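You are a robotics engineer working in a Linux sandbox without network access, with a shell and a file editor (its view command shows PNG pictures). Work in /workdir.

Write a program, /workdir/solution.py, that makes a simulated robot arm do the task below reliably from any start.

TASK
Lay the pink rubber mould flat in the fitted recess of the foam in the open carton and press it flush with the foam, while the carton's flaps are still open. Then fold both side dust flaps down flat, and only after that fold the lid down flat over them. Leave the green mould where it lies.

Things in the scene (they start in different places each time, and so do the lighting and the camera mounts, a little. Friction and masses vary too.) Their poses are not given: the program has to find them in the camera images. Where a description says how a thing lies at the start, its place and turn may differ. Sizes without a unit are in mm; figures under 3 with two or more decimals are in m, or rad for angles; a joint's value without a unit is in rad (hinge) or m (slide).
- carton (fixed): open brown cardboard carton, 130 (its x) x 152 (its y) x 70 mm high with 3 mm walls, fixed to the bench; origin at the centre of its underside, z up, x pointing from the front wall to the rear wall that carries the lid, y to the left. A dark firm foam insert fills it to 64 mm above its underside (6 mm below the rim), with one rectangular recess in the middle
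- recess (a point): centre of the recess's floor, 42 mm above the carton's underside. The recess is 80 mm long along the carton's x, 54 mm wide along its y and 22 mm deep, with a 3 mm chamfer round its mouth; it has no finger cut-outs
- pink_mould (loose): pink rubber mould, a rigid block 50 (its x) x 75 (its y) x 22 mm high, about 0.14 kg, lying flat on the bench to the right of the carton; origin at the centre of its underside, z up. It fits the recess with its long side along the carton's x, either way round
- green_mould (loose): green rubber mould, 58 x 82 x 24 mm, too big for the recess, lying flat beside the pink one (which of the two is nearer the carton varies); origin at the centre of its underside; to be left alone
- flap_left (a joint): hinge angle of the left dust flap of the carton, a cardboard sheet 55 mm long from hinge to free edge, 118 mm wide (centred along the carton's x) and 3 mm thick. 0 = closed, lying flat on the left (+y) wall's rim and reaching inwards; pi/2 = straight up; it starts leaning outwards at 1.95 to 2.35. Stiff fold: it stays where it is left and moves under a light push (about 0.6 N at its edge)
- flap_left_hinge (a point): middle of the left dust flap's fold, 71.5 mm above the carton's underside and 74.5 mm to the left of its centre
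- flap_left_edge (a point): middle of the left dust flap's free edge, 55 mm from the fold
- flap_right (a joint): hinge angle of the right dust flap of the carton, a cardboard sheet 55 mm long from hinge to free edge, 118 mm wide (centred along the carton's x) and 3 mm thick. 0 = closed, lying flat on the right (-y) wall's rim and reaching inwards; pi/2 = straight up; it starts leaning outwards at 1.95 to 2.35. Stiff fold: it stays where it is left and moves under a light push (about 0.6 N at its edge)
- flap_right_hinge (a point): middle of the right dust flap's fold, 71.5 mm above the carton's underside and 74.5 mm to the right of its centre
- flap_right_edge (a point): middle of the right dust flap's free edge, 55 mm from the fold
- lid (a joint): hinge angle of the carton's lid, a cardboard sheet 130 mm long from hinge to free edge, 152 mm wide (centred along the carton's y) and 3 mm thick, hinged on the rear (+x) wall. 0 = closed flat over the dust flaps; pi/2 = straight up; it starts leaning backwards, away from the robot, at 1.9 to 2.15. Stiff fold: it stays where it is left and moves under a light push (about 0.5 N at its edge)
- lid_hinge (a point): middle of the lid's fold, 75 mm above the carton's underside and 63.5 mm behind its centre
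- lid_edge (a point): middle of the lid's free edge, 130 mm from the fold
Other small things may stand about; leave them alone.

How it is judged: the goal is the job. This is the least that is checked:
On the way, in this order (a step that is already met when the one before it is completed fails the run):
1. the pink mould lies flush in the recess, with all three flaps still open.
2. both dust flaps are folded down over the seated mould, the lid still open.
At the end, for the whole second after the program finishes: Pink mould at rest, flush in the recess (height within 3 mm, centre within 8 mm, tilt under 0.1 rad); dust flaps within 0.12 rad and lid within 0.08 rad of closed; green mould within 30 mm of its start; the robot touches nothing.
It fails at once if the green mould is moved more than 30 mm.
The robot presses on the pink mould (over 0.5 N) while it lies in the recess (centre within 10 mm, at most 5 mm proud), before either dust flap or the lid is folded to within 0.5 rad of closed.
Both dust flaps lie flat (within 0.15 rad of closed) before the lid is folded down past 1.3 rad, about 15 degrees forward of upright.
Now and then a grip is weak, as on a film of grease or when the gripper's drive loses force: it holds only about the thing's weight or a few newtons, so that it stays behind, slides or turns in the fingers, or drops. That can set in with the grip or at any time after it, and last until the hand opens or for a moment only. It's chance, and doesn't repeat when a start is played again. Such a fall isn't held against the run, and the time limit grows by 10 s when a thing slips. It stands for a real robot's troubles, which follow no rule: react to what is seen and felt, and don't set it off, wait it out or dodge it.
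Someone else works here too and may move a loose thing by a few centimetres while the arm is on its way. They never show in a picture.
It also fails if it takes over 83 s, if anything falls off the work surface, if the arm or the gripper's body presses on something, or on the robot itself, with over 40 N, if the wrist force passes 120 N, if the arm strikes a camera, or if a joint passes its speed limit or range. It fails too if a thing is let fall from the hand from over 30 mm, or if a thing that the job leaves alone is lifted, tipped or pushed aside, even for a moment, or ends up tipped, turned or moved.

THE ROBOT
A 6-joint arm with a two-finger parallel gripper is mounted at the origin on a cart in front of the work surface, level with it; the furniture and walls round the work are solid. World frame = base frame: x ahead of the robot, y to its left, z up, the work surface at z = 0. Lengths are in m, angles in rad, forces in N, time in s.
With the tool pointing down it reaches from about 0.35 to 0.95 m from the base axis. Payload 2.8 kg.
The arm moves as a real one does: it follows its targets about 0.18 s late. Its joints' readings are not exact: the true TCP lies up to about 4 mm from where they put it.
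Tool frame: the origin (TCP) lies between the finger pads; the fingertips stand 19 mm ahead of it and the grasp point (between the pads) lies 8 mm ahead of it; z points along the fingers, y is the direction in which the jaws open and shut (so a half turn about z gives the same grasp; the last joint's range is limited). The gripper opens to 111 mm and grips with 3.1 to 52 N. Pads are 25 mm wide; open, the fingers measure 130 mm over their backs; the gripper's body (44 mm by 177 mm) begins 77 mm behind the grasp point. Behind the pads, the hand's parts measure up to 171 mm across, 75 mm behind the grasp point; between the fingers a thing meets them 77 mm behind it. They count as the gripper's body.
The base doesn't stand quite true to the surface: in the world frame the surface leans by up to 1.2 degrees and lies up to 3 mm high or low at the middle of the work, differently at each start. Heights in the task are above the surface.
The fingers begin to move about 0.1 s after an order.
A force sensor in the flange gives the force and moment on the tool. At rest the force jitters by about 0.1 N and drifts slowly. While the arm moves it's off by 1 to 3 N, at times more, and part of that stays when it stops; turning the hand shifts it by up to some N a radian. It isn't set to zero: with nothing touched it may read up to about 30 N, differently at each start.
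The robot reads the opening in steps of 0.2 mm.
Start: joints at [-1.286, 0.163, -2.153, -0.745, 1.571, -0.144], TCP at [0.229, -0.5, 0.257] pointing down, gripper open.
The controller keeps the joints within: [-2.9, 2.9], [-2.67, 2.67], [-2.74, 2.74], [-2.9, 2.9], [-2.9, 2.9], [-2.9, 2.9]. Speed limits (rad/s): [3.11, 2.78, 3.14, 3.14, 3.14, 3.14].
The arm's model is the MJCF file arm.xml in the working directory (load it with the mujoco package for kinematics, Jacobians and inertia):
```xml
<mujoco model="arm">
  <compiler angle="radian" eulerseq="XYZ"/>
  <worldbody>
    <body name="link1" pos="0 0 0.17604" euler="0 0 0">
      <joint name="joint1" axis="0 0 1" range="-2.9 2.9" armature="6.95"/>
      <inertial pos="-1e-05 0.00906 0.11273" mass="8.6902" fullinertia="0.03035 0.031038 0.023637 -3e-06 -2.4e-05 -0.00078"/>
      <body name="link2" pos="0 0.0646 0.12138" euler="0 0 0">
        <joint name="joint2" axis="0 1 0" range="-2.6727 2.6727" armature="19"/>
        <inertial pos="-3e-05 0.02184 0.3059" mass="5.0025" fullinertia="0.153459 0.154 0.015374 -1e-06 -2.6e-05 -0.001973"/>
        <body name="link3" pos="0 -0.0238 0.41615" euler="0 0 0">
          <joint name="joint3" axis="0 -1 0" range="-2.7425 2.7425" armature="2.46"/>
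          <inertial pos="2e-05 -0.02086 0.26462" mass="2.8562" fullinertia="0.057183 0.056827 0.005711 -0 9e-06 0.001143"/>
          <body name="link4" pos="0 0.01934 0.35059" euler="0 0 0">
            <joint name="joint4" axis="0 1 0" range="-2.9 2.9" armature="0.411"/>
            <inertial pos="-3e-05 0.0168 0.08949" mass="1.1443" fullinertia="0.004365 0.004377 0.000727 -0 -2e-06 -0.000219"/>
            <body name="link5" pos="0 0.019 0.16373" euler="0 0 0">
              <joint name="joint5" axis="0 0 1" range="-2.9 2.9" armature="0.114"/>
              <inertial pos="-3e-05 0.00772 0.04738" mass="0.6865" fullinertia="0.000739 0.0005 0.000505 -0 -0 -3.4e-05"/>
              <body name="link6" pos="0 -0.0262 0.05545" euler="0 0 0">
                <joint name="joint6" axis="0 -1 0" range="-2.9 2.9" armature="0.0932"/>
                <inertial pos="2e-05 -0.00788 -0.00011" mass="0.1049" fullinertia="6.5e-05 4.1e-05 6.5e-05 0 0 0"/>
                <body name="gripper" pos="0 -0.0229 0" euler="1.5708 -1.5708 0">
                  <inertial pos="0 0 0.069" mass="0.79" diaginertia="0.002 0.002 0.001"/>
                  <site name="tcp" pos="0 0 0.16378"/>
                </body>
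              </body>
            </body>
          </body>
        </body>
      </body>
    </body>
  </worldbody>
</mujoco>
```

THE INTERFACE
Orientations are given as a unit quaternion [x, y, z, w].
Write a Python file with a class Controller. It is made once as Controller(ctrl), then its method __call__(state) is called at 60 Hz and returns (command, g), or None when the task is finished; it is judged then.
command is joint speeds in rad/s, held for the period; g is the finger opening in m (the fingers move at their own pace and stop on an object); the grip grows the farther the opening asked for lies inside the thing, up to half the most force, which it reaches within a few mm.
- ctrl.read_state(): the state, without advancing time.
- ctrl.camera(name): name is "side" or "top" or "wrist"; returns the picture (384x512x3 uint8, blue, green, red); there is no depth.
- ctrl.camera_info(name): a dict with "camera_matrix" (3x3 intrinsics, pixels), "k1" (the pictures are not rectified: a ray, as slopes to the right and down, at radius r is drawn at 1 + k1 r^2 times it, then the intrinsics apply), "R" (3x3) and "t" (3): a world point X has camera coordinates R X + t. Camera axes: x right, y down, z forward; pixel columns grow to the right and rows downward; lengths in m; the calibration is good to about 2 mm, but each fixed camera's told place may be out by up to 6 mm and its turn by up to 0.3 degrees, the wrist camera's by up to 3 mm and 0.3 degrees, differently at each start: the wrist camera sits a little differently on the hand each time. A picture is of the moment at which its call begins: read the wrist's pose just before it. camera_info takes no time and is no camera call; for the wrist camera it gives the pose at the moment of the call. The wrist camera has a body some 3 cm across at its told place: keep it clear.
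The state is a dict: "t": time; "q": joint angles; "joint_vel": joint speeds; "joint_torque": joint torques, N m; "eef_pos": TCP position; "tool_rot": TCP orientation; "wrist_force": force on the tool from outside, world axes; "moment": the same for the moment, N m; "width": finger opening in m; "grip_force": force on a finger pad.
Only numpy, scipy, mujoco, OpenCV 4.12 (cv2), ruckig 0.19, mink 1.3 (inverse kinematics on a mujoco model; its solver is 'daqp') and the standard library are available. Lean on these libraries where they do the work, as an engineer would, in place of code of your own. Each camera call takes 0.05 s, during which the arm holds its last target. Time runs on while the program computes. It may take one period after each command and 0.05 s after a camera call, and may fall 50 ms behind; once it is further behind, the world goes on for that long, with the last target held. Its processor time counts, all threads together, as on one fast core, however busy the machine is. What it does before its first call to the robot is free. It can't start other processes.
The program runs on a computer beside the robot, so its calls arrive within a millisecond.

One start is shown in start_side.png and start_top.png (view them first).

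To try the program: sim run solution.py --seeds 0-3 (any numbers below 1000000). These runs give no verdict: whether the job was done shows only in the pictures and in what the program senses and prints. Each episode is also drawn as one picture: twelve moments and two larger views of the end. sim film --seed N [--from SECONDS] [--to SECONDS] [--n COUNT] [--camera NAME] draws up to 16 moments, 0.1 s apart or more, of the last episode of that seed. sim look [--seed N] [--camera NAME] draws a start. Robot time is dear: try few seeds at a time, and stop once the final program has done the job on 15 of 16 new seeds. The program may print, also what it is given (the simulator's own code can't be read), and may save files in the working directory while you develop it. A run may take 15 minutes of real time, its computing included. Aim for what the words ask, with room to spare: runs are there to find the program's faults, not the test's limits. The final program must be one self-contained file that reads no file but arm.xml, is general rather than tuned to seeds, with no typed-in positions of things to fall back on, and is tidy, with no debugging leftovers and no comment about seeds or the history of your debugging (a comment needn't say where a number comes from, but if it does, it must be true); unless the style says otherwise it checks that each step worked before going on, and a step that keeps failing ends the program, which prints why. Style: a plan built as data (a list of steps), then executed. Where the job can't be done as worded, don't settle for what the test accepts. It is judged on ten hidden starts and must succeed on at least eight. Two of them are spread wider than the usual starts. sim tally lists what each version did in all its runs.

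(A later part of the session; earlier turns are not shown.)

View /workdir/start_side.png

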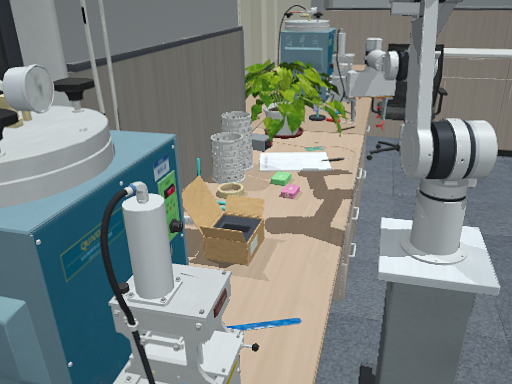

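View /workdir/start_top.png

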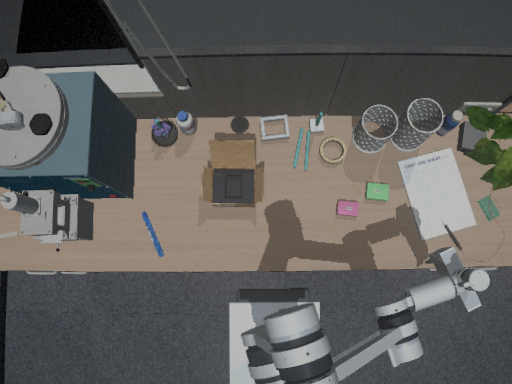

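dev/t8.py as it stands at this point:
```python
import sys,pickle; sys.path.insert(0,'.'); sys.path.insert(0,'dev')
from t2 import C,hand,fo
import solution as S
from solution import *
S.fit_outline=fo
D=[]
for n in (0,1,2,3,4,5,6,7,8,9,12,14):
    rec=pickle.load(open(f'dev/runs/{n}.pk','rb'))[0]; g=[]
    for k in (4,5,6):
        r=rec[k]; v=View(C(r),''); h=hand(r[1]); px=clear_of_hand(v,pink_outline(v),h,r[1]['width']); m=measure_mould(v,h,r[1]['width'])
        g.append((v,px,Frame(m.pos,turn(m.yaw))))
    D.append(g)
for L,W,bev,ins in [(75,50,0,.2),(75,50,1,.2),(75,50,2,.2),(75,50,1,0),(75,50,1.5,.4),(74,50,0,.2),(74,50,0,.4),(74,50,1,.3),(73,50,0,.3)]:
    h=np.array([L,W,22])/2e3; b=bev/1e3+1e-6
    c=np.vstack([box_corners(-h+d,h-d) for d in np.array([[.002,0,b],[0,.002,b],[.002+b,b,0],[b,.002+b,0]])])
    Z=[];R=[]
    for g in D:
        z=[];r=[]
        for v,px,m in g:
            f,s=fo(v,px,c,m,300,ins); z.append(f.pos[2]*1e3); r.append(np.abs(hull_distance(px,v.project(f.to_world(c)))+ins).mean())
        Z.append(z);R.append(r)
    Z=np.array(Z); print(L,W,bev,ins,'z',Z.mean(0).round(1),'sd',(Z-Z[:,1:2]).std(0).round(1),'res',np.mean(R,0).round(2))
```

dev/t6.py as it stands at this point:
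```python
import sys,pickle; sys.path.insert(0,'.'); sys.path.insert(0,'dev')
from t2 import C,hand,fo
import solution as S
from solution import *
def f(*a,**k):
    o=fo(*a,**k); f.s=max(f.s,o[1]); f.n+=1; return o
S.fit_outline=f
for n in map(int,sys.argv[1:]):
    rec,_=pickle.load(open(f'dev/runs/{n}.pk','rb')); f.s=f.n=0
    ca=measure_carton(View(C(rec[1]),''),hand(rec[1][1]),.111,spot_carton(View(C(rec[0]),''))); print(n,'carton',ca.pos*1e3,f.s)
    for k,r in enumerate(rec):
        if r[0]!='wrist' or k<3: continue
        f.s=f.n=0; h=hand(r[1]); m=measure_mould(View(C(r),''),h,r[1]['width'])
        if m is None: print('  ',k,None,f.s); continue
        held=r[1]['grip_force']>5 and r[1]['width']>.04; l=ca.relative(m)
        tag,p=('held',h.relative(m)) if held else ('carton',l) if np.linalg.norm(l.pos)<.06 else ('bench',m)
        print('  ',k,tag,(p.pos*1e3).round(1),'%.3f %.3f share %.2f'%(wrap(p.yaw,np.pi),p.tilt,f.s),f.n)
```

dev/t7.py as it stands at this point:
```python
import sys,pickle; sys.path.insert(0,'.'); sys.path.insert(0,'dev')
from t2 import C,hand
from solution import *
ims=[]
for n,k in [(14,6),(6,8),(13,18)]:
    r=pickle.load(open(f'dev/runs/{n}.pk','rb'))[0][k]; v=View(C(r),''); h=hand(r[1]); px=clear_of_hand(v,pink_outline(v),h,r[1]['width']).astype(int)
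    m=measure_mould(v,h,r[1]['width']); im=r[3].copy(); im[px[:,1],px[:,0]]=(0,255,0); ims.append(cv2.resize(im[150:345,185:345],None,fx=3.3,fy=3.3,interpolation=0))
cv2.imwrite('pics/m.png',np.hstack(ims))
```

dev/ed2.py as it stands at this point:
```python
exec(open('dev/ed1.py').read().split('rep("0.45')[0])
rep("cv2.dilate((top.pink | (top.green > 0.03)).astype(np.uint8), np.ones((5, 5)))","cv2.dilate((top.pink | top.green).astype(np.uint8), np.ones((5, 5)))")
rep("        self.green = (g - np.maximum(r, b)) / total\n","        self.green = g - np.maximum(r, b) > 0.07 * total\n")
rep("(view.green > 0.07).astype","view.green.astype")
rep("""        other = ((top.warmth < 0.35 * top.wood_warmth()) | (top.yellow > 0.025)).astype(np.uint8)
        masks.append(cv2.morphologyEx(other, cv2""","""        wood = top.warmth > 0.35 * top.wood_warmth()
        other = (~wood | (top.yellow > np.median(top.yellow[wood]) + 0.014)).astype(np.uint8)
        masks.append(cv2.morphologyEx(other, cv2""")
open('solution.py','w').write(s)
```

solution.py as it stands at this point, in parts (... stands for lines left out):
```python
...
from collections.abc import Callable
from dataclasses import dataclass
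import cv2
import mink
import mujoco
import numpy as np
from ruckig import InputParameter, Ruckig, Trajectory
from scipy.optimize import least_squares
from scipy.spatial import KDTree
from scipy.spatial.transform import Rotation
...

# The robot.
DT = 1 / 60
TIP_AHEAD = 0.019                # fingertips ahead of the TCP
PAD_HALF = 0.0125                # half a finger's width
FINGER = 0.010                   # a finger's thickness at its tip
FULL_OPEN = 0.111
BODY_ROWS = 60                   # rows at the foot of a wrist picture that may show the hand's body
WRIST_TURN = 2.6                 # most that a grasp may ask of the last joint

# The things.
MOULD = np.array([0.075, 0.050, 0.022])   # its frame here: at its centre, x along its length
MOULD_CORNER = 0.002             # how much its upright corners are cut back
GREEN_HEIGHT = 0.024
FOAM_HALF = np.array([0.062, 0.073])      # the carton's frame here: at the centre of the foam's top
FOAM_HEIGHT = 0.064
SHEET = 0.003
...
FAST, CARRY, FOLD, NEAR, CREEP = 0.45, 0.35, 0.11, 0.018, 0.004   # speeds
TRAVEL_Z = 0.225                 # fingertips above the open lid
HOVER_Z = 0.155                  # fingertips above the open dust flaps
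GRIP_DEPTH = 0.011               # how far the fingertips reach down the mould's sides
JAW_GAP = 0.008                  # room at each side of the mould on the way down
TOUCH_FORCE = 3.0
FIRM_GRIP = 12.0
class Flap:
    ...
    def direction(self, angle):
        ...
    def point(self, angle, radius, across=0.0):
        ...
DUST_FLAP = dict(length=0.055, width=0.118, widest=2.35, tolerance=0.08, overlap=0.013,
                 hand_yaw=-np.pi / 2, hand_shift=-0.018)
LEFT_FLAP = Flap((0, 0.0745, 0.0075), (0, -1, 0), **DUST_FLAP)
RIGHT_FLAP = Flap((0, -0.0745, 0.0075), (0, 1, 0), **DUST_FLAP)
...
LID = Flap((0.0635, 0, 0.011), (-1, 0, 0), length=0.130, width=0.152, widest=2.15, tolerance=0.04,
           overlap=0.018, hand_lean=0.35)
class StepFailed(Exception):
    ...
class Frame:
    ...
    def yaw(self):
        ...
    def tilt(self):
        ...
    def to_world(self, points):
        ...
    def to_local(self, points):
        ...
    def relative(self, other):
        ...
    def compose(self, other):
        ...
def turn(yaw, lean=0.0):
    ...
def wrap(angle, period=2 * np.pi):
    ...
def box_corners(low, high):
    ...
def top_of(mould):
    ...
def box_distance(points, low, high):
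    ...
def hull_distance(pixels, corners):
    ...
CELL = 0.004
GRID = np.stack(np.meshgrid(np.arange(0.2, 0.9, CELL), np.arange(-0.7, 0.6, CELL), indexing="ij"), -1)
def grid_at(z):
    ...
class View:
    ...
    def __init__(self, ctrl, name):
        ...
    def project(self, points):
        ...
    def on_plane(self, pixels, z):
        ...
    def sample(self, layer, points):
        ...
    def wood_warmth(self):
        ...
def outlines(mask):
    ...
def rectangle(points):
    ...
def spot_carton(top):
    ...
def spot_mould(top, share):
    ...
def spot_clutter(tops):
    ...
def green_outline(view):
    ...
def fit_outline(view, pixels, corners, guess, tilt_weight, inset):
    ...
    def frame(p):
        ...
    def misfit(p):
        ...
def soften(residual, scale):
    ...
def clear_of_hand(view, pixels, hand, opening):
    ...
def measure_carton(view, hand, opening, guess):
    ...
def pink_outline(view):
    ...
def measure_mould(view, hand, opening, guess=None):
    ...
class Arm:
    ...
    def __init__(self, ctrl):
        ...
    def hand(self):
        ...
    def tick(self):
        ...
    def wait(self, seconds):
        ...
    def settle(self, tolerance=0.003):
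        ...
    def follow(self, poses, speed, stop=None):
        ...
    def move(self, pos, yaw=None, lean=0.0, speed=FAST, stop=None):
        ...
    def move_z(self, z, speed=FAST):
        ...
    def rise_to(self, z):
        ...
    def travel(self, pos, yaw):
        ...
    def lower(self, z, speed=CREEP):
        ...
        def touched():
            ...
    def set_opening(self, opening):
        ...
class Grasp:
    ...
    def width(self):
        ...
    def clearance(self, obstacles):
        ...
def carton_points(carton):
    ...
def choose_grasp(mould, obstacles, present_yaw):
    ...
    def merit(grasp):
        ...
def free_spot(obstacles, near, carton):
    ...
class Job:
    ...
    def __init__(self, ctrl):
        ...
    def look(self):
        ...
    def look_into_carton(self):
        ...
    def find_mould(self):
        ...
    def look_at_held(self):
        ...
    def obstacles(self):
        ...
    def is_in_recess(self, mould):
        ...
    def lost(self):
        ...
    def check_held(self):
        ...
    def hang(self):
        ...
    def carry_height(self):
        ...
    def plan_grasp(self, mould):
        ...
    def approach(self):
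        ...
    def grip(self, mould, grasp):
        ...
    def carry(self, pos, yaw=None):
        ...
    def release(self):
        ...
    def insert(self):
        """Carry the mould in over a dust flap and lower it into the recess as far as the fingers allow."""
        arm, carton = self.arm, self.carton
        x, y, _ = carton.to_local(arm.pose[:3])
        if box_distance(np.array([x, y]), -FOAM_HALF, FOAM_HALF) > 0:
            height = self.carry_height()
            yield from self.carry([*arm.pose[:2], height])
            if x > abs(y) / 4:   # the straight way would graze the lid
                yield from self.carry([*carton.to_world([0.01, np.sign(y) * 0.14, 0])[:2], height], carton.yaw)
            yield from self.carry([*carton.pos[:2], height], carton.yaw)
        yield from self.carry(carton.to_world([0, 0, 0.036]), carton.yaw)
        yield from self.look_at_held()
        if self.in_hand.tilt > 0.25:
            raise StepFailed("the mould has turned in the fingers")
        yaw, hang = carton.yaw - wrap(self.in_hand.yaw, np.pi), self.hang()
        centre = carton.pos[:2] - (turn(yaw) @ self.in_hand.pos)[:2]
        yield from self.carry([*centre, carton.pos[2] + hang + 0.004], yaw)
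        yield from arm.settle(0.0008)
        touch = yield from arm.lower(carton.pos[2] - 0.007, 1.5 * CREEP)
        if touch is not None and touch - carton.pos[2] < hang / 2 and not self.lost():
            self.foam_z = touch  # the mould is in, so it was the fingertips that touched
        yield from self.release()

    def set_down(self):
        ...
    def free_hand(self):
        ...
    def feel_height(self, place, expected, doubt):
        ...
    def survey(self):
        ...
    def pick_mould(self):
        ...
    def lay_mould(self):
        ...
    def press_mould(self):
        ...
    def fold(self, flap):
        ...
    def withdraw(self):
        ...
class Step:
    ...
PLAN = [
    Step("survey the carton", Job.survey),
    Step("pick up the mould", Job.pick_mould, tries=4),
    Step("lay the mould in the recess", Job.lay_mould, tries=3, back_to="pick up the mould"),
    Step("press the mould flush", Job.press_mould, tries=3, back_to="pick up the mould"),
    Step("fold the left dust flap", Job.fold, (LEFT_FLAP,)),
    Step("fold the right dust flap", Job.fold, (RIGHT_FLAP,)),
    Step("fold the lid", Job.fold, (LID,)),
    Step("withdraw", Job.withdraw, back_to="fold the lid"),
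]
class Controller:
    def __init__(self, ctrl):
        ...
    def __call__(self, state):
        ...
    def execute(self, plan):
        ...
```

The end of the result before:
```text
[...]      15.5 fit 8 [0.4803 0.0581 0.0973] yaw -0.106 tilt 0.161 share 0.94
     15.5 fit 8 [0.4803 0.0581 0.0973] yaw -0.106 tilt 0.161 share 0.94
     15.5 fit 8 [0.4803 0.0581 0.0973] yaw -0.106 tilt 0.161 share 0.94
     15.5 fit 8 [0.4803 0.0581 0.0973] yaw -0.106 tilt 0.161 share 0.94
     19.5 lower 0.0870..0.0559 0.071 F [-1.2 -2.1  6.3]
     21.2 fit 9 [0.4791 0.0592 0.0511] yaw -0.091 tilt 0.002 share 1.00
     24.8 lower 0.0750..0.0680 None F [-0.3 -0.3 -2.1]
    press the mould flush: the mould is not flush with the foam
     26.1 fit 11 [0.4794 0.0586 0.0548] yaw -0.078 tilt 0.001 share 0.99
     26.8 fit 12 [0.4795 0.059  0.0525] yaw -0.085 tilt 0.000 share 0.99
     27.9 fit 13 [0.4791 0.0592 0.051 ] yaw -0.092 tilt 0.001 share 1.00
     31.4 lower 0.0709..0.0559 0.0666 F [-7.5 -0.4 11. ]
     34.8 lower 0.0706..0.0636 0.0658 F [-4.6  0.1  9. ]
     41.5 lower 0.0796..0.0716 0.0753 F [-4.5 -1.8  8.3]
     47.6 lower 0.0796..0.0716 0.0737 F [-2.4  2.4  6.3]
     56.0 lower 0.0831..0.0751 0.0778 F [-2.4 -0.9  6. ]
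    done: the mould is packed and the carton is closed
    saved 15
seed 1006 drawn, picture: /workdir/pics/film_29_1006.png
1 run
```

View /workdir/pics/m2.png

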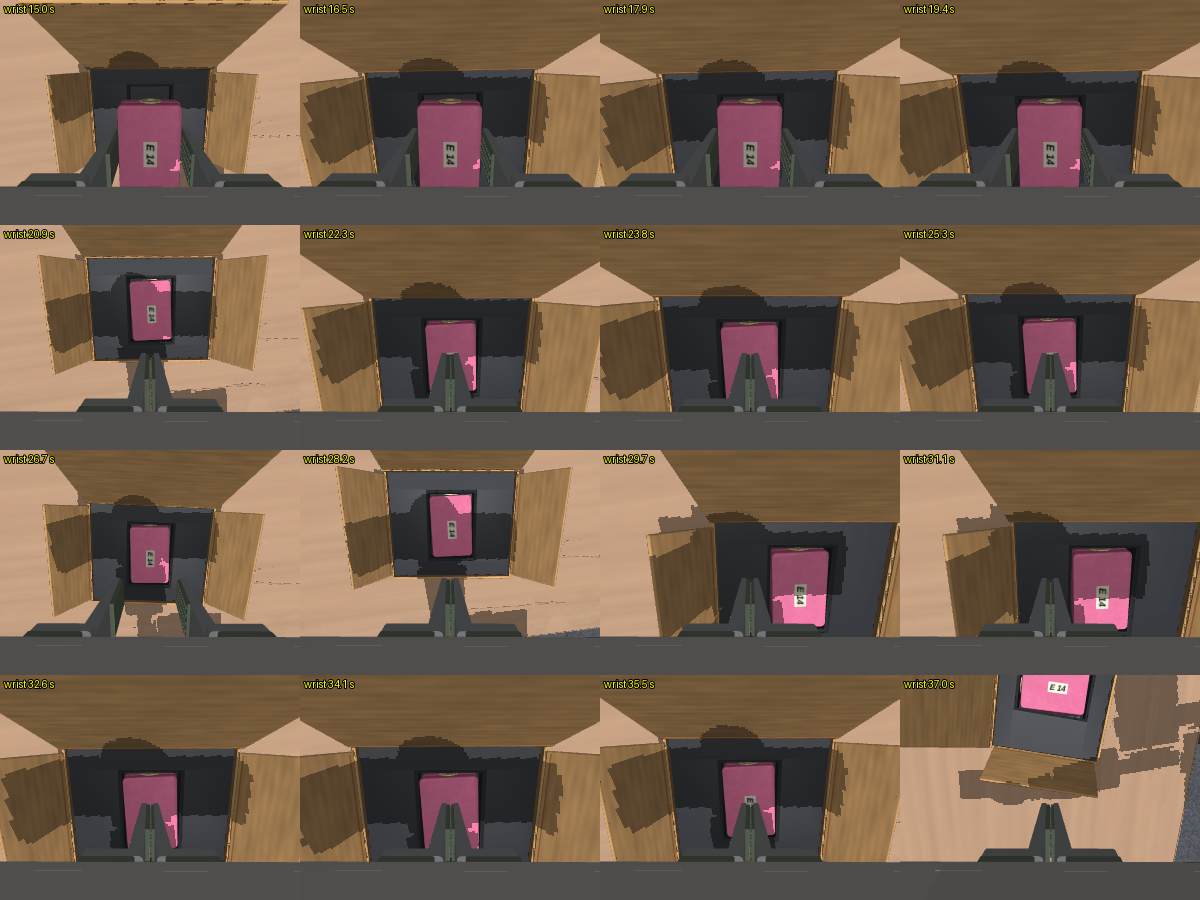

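```bash
cd /workdir; sed -i 's/\[(14,6),(6,8),(13,18)\]/[(15,6),(15,8),(14,6)]/; s/im=r\[3\].copy();/im=r[3].copy(); g=cv2.convexHull((v.project(Frame(m.pos,m.rot).to_world(box_corners(-MOULD\/2,MOULD\/2)))).astype("i4"));/' dev/t7.py; python dev/t7.py
```

View /workdir/pics/m.png

```text
   fit 273 [ 0.587  -0.2676 -0.0042] -1.511 0.002 share 0.77 0.06s
   fit 273 [ 0.5878 -0.2684  0.001 ] -1.498 0.153 share 0.93 0.04s
   fit 273 [ 0.5878 -0.2684  0.001 ] -1.498 0.153 share 0.92 0.05s
   fit 273 [ 0.5878 -0.2684  0.001 ] -1.498 0.153 share 0.93 0.05s
   fit 273 [ 0.5877 -0.2684  0.001 ] -1.498 0.153 share 0.93 0.04s
   fit 273 [ 0.5878 -0.2684  0.001 ] -1.498 0.154 share 0.93 0.05s
   fit 277 [0.4794 0.0576 0.0921] -0.125 0.002 share 0.75 0.07s
   fit 277 [0.4803 0.0581 0.0973] -0.106 0.161 share 0.94 0.04s
   fit 277 [0.4803 0.0581 0.0973] -0.106 0.161 share 0.94 0.05s
   fit 277 [0.4803 0.0581 0.0973] -0.106 0.161 share 0.94 0.05s
   fit 277 [0.4803 0.0581 0.0973] -0.106 0.161 share 0.94 0.05s
   fit 277 [0.4803 0.0581 0.0973] -0.106 0.161 share 0.94 0.05s
   fit 286 [ 0.5502 -0.2442  0.007 ] -0.569 0.004 share 0.81 0.06s
   fit 286 [ 0.5502 -0.2442  0.0089] -0.561 0.084 share 0.92 0.07s
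   fit 286 [ 0.5502 -0.2442  0.0089] -0.561 0.084 share 0.92 0.08s
   fit 286 [ 0.5502 -0.2442  0.0089] -0.561 0.084 share 0.92 0.08s
   fit 286 [ 0.5502 -0.2442  0.0089] -0.561 0.084 share 0.92 0.08s
   fit 286 [ 0.5502 -0.2442  0.0089] -0.561 0.084 share 0.92 0.10s
```

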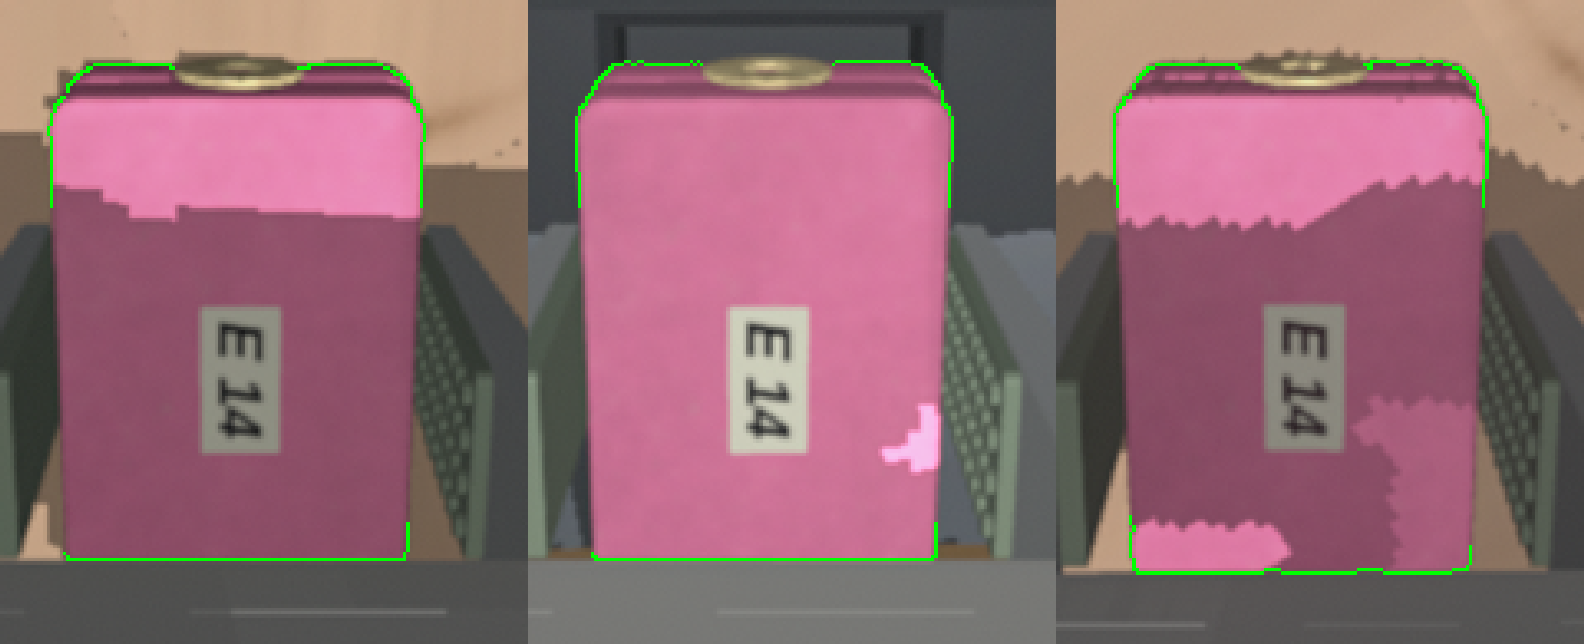

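```bash
cd /workdir; sed -i 's/^BODY_ROWS = 60 /BODY_ROWS = 85 /' solution.py; sed -i 's/9,12,14)/9,12,14,15)/' dev/t8.py; python dev/t8.py; python dev/t6.py 3 4 5 6 7 8 12 13 14 15 | grep -v "bench.* 1$\|None"
```

```text
75 50 0 0.2 z [7.5 8.3 9.4] sd [1.1 0.  1.3] res [0.37 0.44 0.37]
75 50 1 0.2 z [ 8.8  9.7 10. ] sd [1.1 0.  1.6] res [0.36 0.39 0.41]
75 50 2 0.2 z [10.  11.  10.6] sd [1.2 0.  1.9] res [0.35 0.38 0.47]
75 50 1 0 z [7.1 8.9 9.5] sd [1.1 0.  1.5] res [0.34 0.38 0.4 ]
75 50 1.5 0.4 z [11.1 11.1 10.8] sd [1.1 0.  1.8] res [0.37 0.39 0.45]
74 50 0 0.2 z [9.8 9.5 9.8] sd [1.1 0.  1.5] res [0.32 0.38 0.37]
74 50 0 0.4 z [11.4 10.2 10.3] sd [1.1 0.  1.4] res [0.32 0.38 0.37]
74 50 1 0.3 z [11.8 11.2 10.5] sd [1.1 0.  1.4] res [0.32 0.36 0.42]
73 50 0 0.3 z [12.7 10.9 10.4] sd [1. 0. 2.] res [0.34 0.45 0.37]
3 carton [456.0426  93.0753  65.4039] 1.0
   6 held [-0.1  0.8  2.7] -0.003 0.003 share 0.98 1
   7 held [-0.1  0.9  2.7] -0.003 0.007 share 0.99 1
   8 held [0.1 0.8 4.2] -0.004 0.003 share 0.99 1
   9 carton [  3.1   0.2 -11.4] 0.002 0.002 share 1.00 1
4 carton [425.3113  51.534   64.7811] 1.0
   6 held [-15.1  -0.4  -0.8] 0.011 0.002 share 1.00 1
   7 held [-15.2  -0.2  -1.6] 0.004 0.006 share 1.00 1
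   8 held [-14.5  -0.1   0.5] 0.001 0.006 share 0.98 1
   9 carton [  1.5   1.2 -10.9] 0.018 0.002 share 1.00 1
5 carton [460.3652  67.8399  58.559 ] 1.0
   6 held [-0.2 -1.7  1.5] -1.570 0.002 share 1.00 1
   7 held [-0.2 -1.7  1.2] -1.570 0.005 share 1.00 1
   12 held [ 0.2 -2.1  2.1] 0.001 0.001 share 1.00 1
   13 held [ 0.2 -2.1  1.9] 0.001 0.005 share 1.00 1
   14 held [ 0.7 -1.9  4.3] -0.002 0.002 share 0.99 1
   16 carton [ -0.7  -0.1 -10.5] -0.005 0.001 share 0.95 1
   17 carton [ -0.6  -0.  -10.4] -0.007 0.002 share 0.96 1
   18 carton [ 0.2  0.3 -9.4] -0.012 0.002 share 1.00 1
6 carton [519.0996 176.3293  63.4974] 0.9919354838709677
   6 held [ 0.5 -2.3  0.9] -0.001 0.001 share 0.99 1
   7 held [ 0.5 -2.4  0.9] -0.001 0.005 share 0.99 1
   8 held [ 0.8 -2.4  2.6] 0.001 0.002 share 1.00 1
   13 held [-0.8 -2.4  2.1] -0.001 0.002 share 1.00 1
   14 held [-0.7 -2.4  2.2] -0.001 0.006 share 1.00 1
   15 held [-0.5 -2.3  3.6] 0.000 0.003 share 1.00 1
   16 carton [ -0.4   0.5 -12.4] -0.002 0.001 share 1.00 1
   18 carton [ -0.8   0.5 -12.3] -0.003 0.001 share 0.99 1
   19 carton [ -1.4   0.2 -11.8] 0.001 0.001 share 0.94 1
   20 carton [ -2.2  -0.  -10.7] -0.005 0.182 share 0.99 6
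   22 carton [ -2.    0.1 -14.1] -0.003 0.000 share 0.95 1
   24 carton [ -2.2   0.1 -14.4] -0.003 0.001 share 0.98 1
   25 carton [ -2.    0.  -14.3] -0.005 0.001 share 0.94 1
   27 carton [ -1.8   0.1 -13.9] -0.000 0.000 share 0.94 1
   29 carton [ -2.2   0.1 -14.3] -0.004 0.001 share 0.98 1
   30 carton [-1.8 -0.  -9.9] 0.001 0.203 share 0.99 6
   32 carton [ -2.2   0.1 -10.3] -0.001 0.237 share 0.99 6
   34 carton [ -1.8   0.  -13.9] -0.001 0.001 share 0.97 1
   35 carton [ -1.9   0.1 -13.6] -0.004 0.001 share 0.98 1
7 carton [565.0841  57.4843  68.5213] 1.0
   6 held [-0.7 -0.6 -0. ] 0.002 0.002 share 0.98 1
   7 held [-0.7 -0.6  0. ] 0.002 0.003 share 0.98 1
   8 held [-0.1 -0.6  1.3] 0.000 0.003 share 0.96 1
   9 carton [ -1.3   1.3 -11.5] -0.019 0.003 share 1.00 1
8 carton [528.9677 259.5664  67.052 ] 1.0
   6 held [-1.  -2.2 -0.1] -0.005 0.004 share 0.94 1
   12 held [-0.7 -2.4  0.2] 0.003 0.003 share 0.94 1
   13 held [-0.7 -2.4  0.4] 0.003 0.007 share 0.96 1
   14 held [-0.4 -2.2  0.7] -0.006 0.004 share 0.97 1
   15 carton [ -0.   -1.2 -11.6] -0.003 0.002 share 0.99 1
12 carton [537.5429  32.5059  63.4713] 1.0
   6 held [-0.6 -1.3  0.8] 0.003 0.001 share 0.98 1
   7 held [-0.6 -1.3  0.9] 0.003 0.003 share 0.97 1
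   9 carton [ -9.2 -32.9   9.4] -0.143 0.001 share 1.00 1
   10 carton [ -5.7 -34.    9.5] -0.139 0.003 share 1.00 1
   11 carton [ -5.6 -34.3   8.4] -0.139 0.002 share 0.99 1
   12 held [-1.  -1.2  0.3] -1.571 0.001 share 1.00 1
   13 held [-1.  -1.3  0.3] -1.571 0.001 share 1.00 1
   18 held [-0.8 -1.3  0.1] 0.003 0.002 share 0.99 1
   19 held [-0.8 -1.4 -0.2] 0.002 0.005 share 0.98 1
   20 held [-0.5 -1.3  1.2] 0.003 0.002 share 0.99 1
   21 carton [ -1.9  -0.6 -10.5] 0.010 0.002 share 0.99 1
13 carton [419.8853 163.6402  62.0092] 1.0
   6 held [-0.1 -1.1  2.9] -0.003 0.002 share 0.98 1
   7 held [-0.1 -1.1  2.9] -0.003 0.007 share 1.00 1
   9 carton [ 0.8  0.8 -3.2] -0.011 0.437 share 0.95 6
   10 carton [ 2.8  0.2 -3.5] -0.012 0.442 share 1.00 6
   11 carton [ 3.2 -0.2 -3.7] -0.017 0.462 share 0.99 6
   12 held [-8.5 -0.9 -6.5] -1.551 0.466 share 1.00 6
   13 held [-8.6 -1.  -6.8] -1.552 0.467 share 1.00 6
   18 held [-0.2 -1.2  2.6] -0.002 0.002 share 0.99 1
   19 held [-0.1 -1.1  2.8] -0.002 0.004 share 0.99 1
   20 held [ 0.3 -1.5  3.6] 0.012 0.005 share 0.98 1
   21 carton [ -1.4   1.3 -12.9] 0.000 0.003 share 1.00 1
14 carton [509.7692 215.4346  64.8139] 1.0
   6 held [-0.5 -1.   0.3] 0.013 0.002 share 0.99 1
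   7 held [-0.4 -1.1  0.5] 0.016 0.005 share 0.97 1
   8 carton [ -1.2   0.6 -14. ] -0.002 0.186 share 0.94 6
   10 carton [ -0.7   0.7 -12.2] -0.005 0.268 share 0.99 6
   11 carton [  0.9   0.8 -14. ] -0.001 0.002 share 0.99 1
   12 carton [  2.1   1.3 -12.6] -0.000 0.001 share 1.00 1
15 carton [479.5675  58.7143  62.9093] 1.0
   6 held [-0.8  0.4  0.1] 0.002 0.002 share 0.99 1
   7 held [-0.7  0.4  0.6] 0.002 0.006 share 0.99 1
   8 held [-0.2  0.1  1.2] 0.015 0.002 share 0.99 1
   9 carton [ -0.6   0.4 -11.8] 0.039 0.002 share 1.00 1
   11 carton [-0.1 -0.1 -8.1] 0.052 0.001 share 0.99 1
   12 carton [ -0.2   0.3 -10.4] 0.045 0.000 share 0.99 1
   13 carton [ -0.5   0.4 -11.9] 0.038 0.001 share 1.00 1
```

```bash
cd /workdir; cat > dev/ed8.py <<'E'
exec(open('dev/ed1.py').read().split('rep("0.45')[0])
rep('''        yaw, hang = carton.yaw - wrap(self.in_hand.yaw, np.pi), self.hang()
        centre = carton.pos[:2] - (turn(yaw) @ self.in_hand.pos)[:2]
        yield from self.carry([*centre, carton.pos[2] + hang + 0.004], yaw)
''','''        # The pads square the mould. It and the carton were seen by one camera, so the mount's error cancels.
        centre, hang = carton.to_world(-self.in_hand.pos)[:2], self.hang()
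        yield from self.carry([*centre, carton.pos[2] + hang + 0.004])
''')
open('solution.py','w').write(s)
E
python dev/ed8.py; sim run solution.py --seeds 2000-2007 | tee dev/f1.txt | grep -v "drawn\|printed"
```

```text
seed 2000: ran (47.53 s, 0.23 s of it while the program computed)
  peaks (forces smoothed over 0.04 s; joint_speed as a share of its limit): {'wrist_N': 7.86, 'joint_speed': 0.62}; upsets: ['pink_mould was moved 18 mm at 1.2 s']
    done: the mould is packed and the carton is closed
seed 2001: ran (46.5 s, 0.15 s of it while the program computed)
  peaks (forces smoothed over 0.04 s; joint_speed as a share of its limit): {'wrist_N': 18.14, 'joint_speed': 0.65}
    done: the mould is packed and the carton is closed
seed 2002: ran (47.13 s, 0.2 s of it while the program computed)
  peaks (forces smoothed over 0.04 s; joint_speed as a share of its limit): {'wrist_N': 22.85, 'joint_speed': 0.61}
    done: the mould is packed and the carton is closed
seed 2003: ran (46.2 s, 0.2 s of it while the program computed)
  peaks (forces smoothed over 0.04 s; joint_speed as a share of its limit): {'wrist_N': 18.29, 'joint_speed': 0.64}
    done: the mould is packed and the carton is closed
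seed 2004: ran (45.54 s, 0.11 s of it while the program computed)
  peaks (forces smoothed over 0.04 s; joint_speed as a share of its limit): {'wrist_N': 19.17, 'joint_speed': 0.63}; upsets: ['pink_mould was moved 35 mm at 0.8 s']
    done: the mould is packed and the carton is closed
seed 2005: ran (47.73 s, 0.23 s of it while the program computed)
  peaks (forces smoothed over 0.04 s; joint_speed as a share of its limit): {'wrist_N': 10.54, 'joint_speed': 0.62}; upsets: ['pink_mould was moved 27 mm at 6.1 s']
    done: the mould is packed and the carton is closed
seed 2006: ran (48.38 s, 0.27 s of it while the program computed)
  peaks (forces smoothed over 0.04 s; joint_speed as a share of its limit): {'wrist_N': 11.25, 'joint_speed': 0.61}; upsets: ['pink_mould was moved 24 mm at 5.5 s']
    done: the mould is packed and the carton is closed
seed 2007: ran (47.17 s, 0.12 s of it while the program computed)
  peaks (forces smoothed over 0.04 s; joint_speed as a share of its limit): {'wrist_N': 15.34, 'joint_speed': 0.62}; upsets: ['pink_mould was moved 34 mm at 1.4 s']
    done: the mould is packed and the carton is closed
8 run
```

```bash
cd /workdir; sim run solution.py --seeds 2008-2015 | tee dev/f2.txt | grep -v "drawn\|printed"; python -c "
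import cv2,glob,numpy as np
ims=[]
for s in range(2000,2016):
    a=cv2.imread(glob.glob(f'pics/film_*_{s}.png')[0]); b=np.hstack([cv2.resize(a[675:,:600],(240,180)),cv2.resize(a[780:1005,780:1080],(240,180))]); cv2.putText(b,str(s),(3,18),0,.6,(0,255,255),2); ims.append(b)
cv2.imwrite('pics/m.png',np.vstack([np.hstack(ims[i:i+4]) for i in range(0,16,4)]))"; sim tally
```

View /workdir/pics/m.png

```text
seed 2008: ran (54.97 s, 0.5 s of it while the program computed)
  peaks (forces smoothed over 0.04 s; joint_speed as a share of its limit): {'wrist_N': 15.88, 'joint_speed': 0.62}
    pick up the mould: the mould slipped out of the hand
    done: the mould is packed and the carton is closed
seed 2009: ran (48.52 s, 0.4 s of it while the program computed)
  peaks (forces smoothed over 0.04 s; joint_speed as a share of its limit): {'wrist_N': 15.7, 'joint_speed': 0.62}; upsets: ['pink_mould was moved 31 mm at 6.1 s']
    done: the mould is packed and the carton is closed
seed 2010: ran (47.23 s, 0.55 s of it while the program computed)
  peaks (forces smoothed over 0.04 s; joint_speed as a share of its limit): {'wrist_N': 12.68, 'joint_speed': 0.62}
    done: the mould is packed and the carton is closed
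seed 2011: ran (45.75 s, 0.5 s of it while the program computed)
  peaks (forces smoothed over 0.04 s; joint_speed as a share of its limit): {'wrist_N': 15.95, 'joint_speed': 0.64}; upsets: ['pink_mould was moved 30 mm at 5.7 s']
    done: the mould is packed and the carton is closed
seed 2012: ran (46.7 s, 0.2 s of it while the program computed)
  peaks (forces smoothed over 0.04 s; joint_speed as a share of its limit): {'wrist_N': 17.88, 'joint_speed': 0.63}
    done: the mould is packed and the carton is closed
seed 2013: ran (46.95 s, 0.08 s of it while the program computed)
  peaks (forces smoothed over 0.04 s; joint_speed as a share of its limit): {'wrist_N': 17.32, 'joint_speed': 0.62}; upsets: ['pink_mould was moved 24 mm at 5.0 s']
    done: the mould is packed and the carton is closed
seed 2014: ran (45.43 s, 0.19 s of it while the program computed)
  peaks (forces smoothed over 0.04 s; joint_speed as a share of its limit): {'wrist_N': 13.17, 'joint_speed': 0.63}; upsets: ['pink_mould was moved 28 mm at 4.9 s']
    done: the mould is packed and the carton is closed
seed 2015: ran (47.52 s, 0.15 s of it while the program computed)
  peaks (forces smoothed over 0.04 s; joint_speed as a share of its limit): {'wrist_N': 14.19, 'joint_speed': 0.63}; upsets: ['pink_mould was moved 31 mm at 4.9 s']
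    done: the mould is packed and the carton is closed
8 run
versions 1-2: 3 runs
version 3, dev/try.py: 1 runs, on seeds 0; peak wrist force 57 N, highest fall 1 mm, largest shift of a thing to be left alone 0 mm
version 4, dev/try.py: 2 runs, on seeds 25-26; peak wrist force 18 N, highest fall 4 mm, largest shift of a thing to be left alone 0 mm
version 5, dev/try.py: 6 runs, on seeds 8-13; peak wrist force 24 N, highest fall 8 mm, largest shift of a thing to be left alone 0 mm
version 6, dev/try.py: 1 runs, on seeds 9; peak wrist force 12 N, highest fall 91 mm, largest shift of a thing to be left alone 0 mm
version 7, dev/try.py: 1 runs, on seeds 2; peak wrist force 13 N, highest fall 52 mm, largest shift of a thing to be left alone 0 mm
version 8, dev/try.py: 1 runs, on seeds 3; peak wrist force 35 N, highest fall 54 mm, largest shift of a thing to be left alone 0 mm
version 9, dev/try.py: 1 runs, on seeds 2; peak wrist force 17 N, highest fall 41 mm, largest shift of a thing to be left alone 0 mm
version 10, dev/try.py: 1 runs, on seeds 3; peak wrist force 19 N, highest fall 54 mm, largest shift of a thing to be left alone 0 mm
version 11, dev/try.py: 1 runs, on seeds 4; peak wrist force 13 N, highest fall 37 mm, largest shift of a thing to be left alone 0 mm
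version 12, solution.py: 10 runs, on seeds 1000-1009; peak wrist force 18 N, highest fall 9 mm, largest shift of a thing to be left alone 0 mm
version 13, dev/try.py: 1 runs, on seeds 1006; peak wrist force 13 N, highest fall 5 mm, largest shift of a thing to be left alone 0 mm
version 14, solution.py as it stands: 16 runs, on seeds 2000-2015; peak wrist force 23 N, highest fall 9 mm, largest shift of a thing to be left alone 0 mm
```

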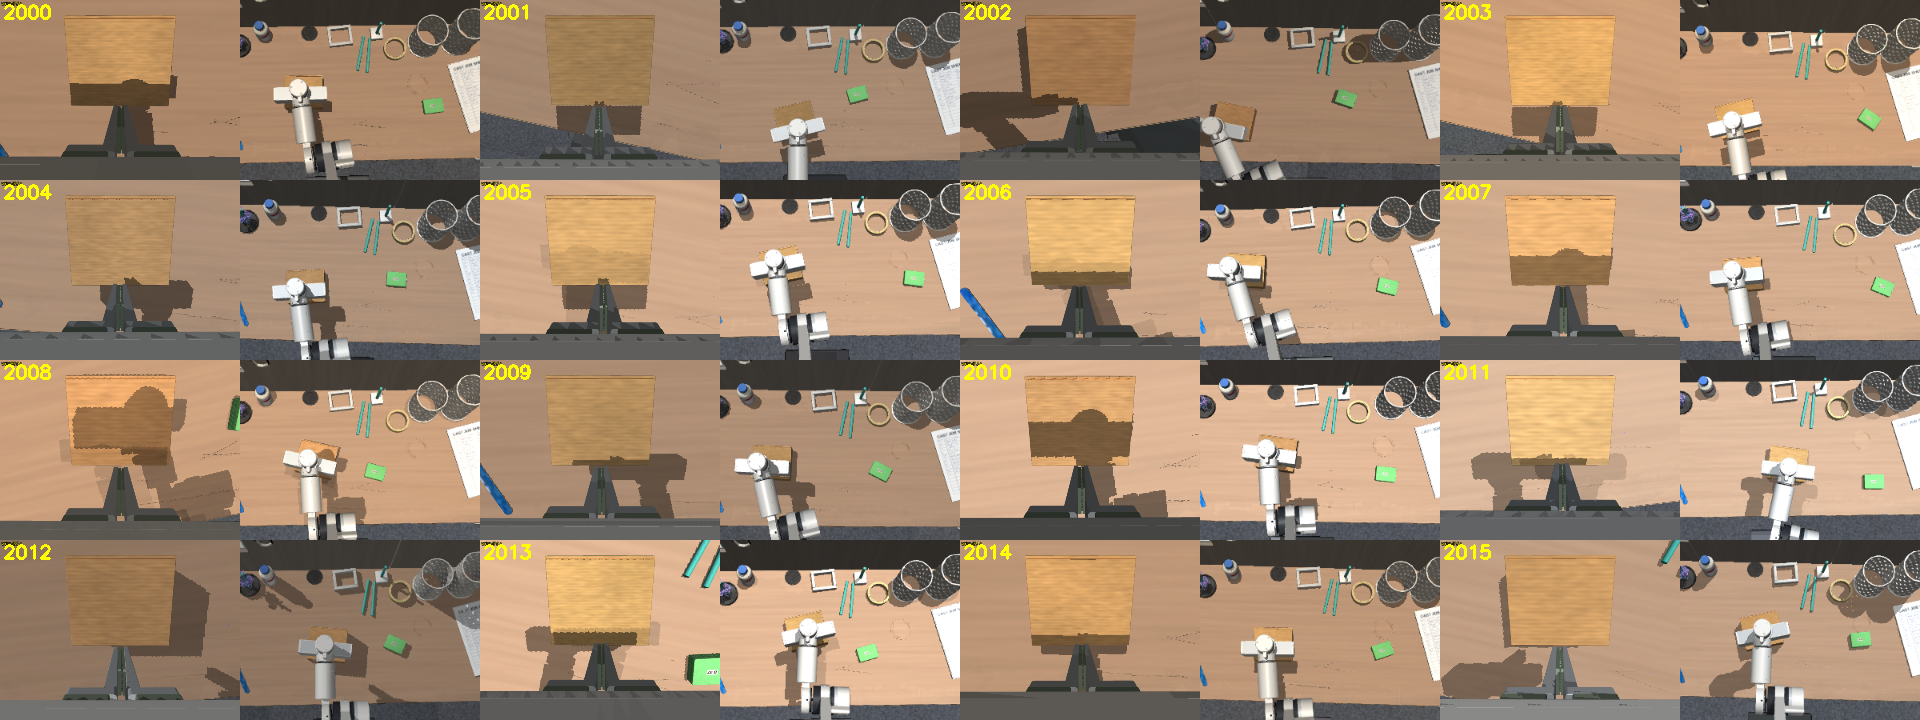

